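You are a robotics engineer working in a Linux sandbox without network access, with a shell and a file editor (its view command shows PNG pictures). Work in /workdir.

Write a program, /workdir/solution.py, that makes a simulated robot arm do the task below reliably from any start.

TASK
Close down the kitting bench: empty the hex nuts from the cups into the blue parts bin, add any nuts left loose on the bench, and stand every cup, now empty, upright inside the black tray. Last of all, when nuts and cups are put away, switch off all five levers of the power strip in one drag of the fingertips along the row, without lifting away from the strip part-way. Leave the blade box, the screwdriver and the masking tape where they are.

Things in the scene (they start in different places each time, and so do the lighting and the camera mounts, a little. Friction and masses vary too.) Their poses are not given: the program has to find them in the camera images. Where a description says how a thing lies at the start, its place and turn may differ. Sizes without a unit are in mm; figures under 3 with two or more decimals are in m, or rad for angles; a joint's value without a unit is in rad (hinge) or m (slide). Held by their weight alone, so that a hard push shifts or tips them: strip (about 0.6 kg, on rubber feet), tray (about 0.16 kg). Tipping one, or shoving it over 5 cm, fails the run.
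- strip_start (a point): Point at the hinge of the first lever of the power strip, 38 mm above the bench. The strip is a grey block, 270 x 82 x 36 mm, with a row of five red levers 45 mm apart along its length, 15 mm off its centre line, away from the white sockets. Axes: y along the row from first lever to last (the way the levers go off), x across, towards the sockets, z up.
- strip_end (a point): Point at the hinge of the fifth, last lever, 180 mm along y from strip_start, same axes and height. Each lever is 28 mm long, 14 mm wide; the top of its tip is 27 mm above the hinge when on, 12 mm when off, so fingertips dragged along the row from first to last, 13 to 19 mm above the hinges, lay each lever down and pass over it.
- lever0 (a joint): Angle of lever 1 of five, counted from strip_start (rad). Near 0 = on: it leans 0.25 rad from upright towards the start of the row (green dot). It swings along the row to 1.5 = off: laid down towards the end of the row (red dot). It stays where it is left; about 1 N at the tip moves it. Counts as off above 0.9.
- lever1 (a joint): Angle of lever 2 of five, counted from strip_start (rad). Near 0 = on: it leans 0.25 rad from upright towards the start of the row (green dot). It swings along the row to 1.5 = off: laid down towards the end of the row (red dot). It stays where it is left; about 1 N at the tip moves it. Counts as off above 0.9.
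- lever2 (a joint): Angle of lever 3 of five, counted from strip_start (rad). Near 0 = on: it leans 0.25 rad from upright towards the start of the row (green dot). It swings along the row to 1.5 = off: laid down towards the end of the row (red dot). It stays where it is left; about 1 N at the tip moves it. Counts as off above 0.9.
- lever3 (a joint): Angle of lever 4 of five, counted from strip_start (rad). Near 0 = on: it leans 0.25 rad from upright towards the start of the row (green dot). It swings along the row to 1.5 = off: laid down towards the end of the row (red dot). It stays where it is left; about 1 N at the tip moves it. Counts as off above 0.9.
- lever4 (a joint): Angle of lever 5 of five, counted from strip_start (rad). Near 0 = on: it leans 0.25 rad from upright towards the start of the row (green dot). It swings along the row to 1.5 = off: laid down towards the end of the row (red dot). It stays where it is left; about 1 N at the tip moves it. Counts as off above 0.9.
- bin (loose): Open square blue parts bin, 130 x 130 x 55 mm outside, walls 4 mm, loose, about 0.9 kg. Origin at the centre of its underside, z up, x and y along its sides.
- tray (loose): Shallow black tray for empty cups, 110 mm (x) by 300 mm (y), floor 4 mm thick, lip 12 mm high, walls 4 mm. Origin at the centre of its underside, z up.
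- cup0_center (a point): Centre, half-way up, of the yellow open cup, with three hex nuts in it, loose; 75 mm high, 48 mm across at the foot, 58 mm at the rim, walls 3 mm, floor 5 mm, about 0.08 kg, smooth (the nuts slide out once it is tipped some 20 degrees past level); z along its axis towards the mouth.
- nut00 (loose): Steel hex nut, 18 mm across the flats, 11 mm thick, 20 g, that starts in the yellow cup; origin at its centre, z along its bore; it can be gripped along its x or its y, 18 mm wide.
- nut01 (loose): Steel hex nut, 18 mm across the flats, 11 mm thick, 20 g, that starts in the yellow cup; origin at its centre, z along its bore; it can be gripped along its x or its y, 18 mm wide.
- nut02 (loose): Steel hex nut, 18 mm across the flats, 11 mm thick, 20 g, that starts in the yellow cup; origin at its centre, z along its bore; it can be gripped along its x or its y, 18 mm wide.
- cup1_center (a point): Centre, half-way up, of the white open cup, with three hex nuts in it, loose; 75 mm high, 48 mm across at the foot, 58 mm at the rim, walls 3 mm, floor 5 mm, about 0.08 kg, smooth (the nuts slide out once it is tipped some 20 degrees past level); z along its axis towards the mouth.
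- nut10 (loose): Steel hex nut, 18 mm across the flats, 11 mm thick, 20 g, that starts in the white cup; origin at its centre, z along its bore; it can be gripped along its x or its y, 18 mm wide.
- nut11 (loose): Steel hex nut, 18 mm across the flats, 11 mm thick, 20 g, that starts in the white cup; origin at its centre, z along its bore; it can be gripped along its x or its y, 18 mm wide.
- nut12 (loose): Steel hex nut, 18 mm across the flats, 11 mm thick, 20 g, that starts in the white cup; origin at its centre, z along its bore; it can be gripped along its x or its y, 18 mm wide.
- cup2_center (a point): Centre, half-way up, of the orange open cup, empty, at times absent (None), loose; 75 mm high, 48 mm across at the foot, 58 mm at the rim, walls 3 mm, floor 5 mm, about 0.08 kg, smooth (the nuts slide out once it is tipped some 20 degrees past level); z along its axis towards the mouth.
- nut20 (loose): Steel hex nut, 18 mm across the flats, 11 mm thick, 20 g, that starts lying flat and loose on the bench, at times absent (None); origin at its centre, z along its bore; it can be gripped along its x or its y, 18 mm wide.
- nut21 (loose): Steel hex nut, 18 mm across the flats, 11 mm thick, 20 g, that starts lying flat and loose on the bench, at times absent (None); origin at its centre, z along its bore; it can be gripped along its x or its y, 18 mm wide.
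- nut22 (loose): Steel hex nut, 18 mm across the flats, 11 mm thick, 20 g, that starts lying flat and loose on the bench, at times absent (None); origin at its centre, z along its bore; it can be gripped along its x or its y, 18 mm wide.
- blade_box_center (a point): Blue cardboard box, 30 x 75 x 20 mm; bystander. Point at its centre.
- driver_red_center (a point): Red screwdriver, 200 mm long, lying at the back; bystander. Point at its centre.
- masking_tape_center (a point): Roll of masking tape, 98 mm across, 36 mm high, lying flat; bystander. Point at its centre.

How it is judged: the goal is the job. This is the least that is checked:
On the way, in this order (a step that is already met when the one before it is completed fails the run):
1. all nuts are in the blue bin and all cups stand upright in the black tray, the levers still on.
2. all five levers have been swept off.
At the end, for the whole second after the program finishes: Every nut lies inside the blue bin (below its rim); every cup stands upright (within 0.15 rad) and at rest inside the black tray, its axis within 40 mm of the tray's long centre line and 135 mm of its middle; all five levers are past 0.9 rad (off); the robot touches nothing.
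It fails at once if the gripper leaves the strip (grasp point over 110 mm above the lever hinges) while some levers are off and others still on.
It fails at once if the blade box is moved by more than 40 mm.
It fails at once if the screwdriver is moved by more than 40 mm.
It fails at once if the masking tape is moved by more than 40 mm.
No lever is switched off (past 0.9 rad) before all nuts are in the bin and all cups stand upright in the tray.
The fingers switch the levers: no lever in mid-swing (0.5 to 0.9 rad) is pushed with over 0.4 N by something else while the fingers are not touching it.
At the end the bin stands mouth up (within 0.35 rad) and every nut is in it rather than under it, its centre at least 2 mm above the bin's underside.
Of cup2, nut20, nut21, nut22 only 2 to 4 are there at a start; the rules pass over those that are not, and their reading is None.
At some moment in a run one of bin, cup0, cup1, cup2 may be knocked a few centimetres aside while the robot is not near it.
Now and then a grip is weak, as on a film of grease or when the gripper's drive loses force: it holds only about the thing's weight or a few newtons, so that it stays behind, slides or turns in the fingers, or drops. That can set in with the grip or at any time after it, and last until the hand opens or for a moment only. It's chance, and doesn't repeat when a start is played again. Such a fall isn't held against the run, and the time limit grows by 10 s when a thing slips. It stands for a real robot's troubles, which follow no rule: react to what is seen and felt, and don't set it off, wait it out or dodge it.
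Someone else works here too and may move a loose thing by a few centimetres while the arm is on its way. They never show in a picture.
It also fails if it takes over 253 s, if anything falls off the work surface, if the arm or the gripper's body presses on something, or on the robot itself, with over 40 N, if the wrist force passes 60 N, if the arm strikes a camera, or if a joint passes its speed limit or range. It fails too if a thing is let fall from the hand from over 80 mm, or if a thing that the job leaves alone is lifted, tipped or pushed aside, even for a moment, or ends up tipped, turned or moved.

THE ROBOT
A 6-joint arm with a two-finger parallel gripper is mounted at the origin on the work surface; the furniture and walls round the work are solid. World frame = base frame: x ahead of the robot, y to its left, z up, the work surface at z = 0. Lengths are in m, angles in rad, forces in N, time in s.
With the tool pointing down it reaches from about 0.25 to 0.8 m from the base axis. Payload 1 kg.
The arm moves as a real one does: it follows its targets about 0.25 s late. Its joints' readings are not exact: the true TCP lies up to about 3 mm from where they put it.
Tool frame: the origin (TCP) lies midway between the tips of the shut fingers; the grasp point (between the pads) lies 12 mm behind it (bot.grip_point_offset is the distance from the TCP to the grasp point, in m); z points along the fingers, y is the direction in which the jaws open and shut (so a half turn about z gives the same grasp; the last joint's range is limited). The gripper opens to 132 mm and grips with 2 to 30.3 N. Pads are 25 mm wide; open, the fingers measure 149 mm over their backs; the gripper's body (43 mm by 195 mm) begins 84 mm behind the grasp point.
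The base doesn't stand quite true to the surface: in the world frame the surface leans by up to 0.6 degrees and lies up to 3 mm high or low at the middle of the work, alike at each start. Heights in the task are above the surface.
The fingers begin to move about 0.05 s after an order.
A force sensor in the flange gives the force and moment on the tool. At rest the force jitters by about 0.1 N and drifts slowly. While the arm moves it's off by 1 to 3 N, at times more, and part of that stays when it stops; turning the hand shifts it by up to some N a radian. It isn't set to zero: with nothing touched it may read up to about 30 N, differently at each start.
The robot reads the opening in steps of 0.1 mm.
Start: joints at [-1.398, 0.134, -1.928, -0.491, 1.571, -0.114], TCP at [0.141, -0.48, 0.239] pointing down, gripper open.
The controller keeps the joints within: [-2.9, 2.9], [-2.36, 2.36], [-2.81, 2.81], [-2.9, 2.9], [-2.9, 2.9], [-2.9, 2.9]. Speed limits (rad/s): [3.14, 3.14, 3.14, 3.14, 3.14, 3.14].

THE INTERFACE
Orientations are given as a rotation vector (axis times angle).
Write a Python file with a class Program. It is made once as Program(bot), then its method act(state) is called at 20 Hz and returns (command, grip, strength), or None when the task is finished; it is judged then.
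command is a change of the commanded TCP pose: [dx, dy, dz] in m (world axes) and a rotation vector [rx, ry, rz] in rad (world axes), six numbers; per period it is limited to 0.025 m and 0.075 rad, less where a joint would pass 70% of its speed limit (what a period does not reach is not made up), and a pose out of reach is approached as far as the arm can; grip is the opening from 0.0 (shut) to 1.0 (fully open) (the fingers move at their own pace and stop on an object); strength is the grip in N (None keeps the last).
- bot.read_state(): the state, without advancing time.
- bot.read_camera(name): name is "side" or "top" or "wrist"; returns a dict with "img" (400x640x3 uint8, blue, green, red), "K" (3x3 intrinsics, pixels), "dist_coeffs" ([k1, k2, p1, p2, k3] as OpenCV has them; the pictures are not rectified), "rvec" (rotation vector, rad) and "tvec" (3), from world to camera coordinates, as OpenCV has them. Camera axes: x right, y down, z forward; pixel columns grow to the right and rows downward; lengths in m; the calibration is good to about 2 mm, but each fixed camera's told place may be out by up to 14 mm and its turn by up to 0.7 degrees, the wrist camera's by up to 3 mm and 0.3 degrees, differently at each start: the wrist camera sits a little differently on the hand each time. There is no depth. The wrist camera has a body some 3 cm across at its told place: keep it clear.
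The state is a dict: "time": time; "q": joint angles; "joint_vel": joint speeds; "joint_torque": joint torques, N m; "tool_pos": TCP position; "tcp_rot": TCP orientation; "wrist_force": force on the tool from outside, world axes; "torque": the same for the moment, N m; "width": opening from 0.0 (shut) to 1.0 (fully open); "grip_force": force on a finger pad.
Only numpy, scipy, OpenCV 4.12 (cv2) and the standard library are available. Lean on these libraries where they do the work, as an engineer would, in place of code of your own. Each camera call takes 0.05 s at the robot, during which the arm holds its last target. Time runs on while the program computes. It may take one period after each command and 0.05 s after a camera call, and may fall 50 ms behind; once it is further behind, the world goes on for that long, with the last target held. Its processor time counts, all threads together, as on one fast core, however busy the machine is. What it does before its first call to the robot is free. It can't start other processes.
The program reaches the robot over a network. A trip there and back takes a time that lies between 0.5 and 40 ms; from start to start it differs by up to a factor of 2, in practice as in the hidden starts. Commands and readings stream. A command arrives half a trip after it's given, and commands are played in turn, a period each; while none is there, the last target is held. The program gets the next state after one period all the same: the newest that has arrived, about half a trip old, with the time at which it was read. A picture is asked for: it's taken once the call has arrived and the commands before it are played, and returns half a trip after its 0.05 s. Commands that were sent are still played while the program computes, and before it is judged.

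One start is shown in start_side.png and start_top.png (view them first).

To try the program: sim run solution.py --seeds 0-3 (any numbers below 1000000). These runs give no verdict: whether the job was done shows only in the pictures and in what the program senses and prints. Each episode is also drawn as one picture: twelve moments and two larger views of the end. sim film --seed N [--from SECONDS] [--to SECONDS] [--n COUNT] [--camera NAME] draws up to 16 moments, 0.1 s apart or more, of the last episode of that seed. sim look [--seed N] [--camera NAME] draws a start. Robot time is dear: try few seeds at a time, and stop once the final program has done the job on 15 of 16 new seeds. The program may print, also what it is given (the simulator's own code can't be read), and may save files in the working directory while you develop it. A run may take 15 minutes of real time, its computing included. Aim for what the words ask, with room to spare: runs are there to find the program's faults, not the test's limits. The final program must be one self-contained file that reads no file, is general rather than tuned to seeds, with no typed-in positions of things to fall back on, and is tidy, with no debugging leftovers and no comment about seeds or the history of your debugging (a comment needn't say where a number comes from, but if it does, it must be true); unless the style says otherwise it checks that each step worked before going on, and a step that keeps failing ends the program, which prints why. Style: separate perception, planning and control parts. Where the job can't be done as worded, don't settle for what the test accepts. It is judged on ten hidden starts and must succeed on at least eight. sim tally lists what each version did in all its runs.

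```bash
cd /workdir; ls -la; sim --help; nproc; python3 -V
```

View /workdir/start_side.png

View /workdir/start_top.png

```text
total 800
drwxr-xr-x  3 agent agent   4096 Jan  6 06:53 .
drwxr-xr-x 23 root  root    4096 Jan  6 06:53 ..
drwxr-xr-x  2 agent agent   4096 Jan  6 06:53 pics
-rw-r--r--  1 agent agent 405906 Jan  1  1970 start_side.png
-rw-r--r--  1 agent agent 395948 Jan  1  1970 start_top.png
usage: sim [-h] {run,look,film,tally} ...

positional arguments:
  {run,look,film,tally}

options:
  -h, --help            show this help message and exit
4
Python 3.13.15
```

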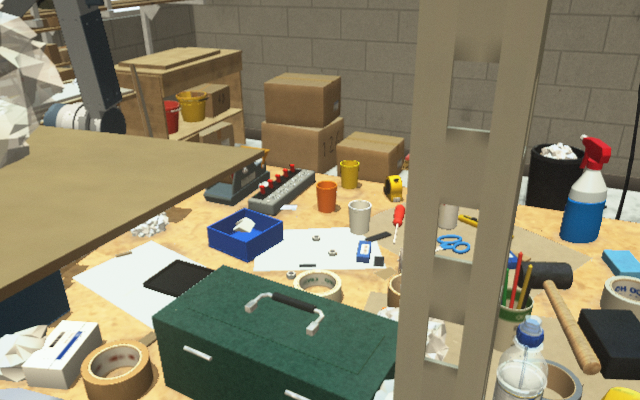

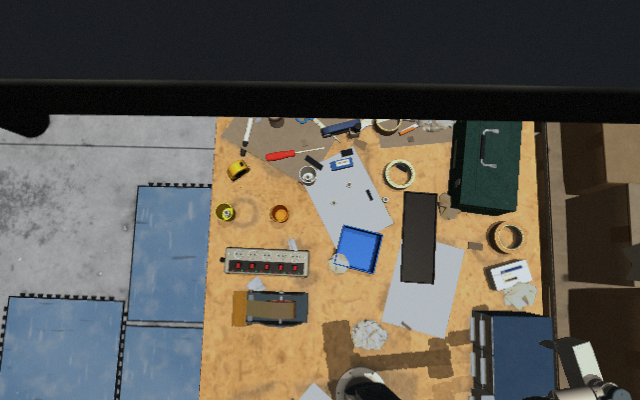

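```bash
cd /workdir; sim run --help; sim look --help; sim film --help; sim tally; ls pics; for s in 0 1 2 3 4 5; do sim look --seed $s; done; ls pics
```

```text
usage: sim run [-h] [--seeds SEEDS] [--film] program

positional arguments:
  program

options:
  -h, --help     show this help message and exit
  --seeds SEEDS
  --film
usage: sim look [-h] [--seed SEED] [--camera CAMERA]

options:
  -h, --help       show this help message and exit
  --seed SEED
  --camera CAMERA
usage: sim film [-h] [--seed SEED] [--from START] [--to STOP] [--n N]
                [--camera CAMERA]

options:
  -h, --help       show this help message and exit
  --seed SEED
  --from START
  --to STOP
  --n N
  --camera CAMERA
no runs yet
picture: /workdir/pics/look_1.png
picture: /workdir/pics/look_2.png
picture: /workdir/pics/look_3.png
picture: /workdir/pics/look_4.png
picture: /workdir/pics/look_5.png
picture: /workdir/pics/look_6.png
look_1.png
look_2.png
look_3.png
look_4.png
look_5.png
look_6.png
```

View /workdir/pics/look_1.png

View /workdir/pics/look_2.png

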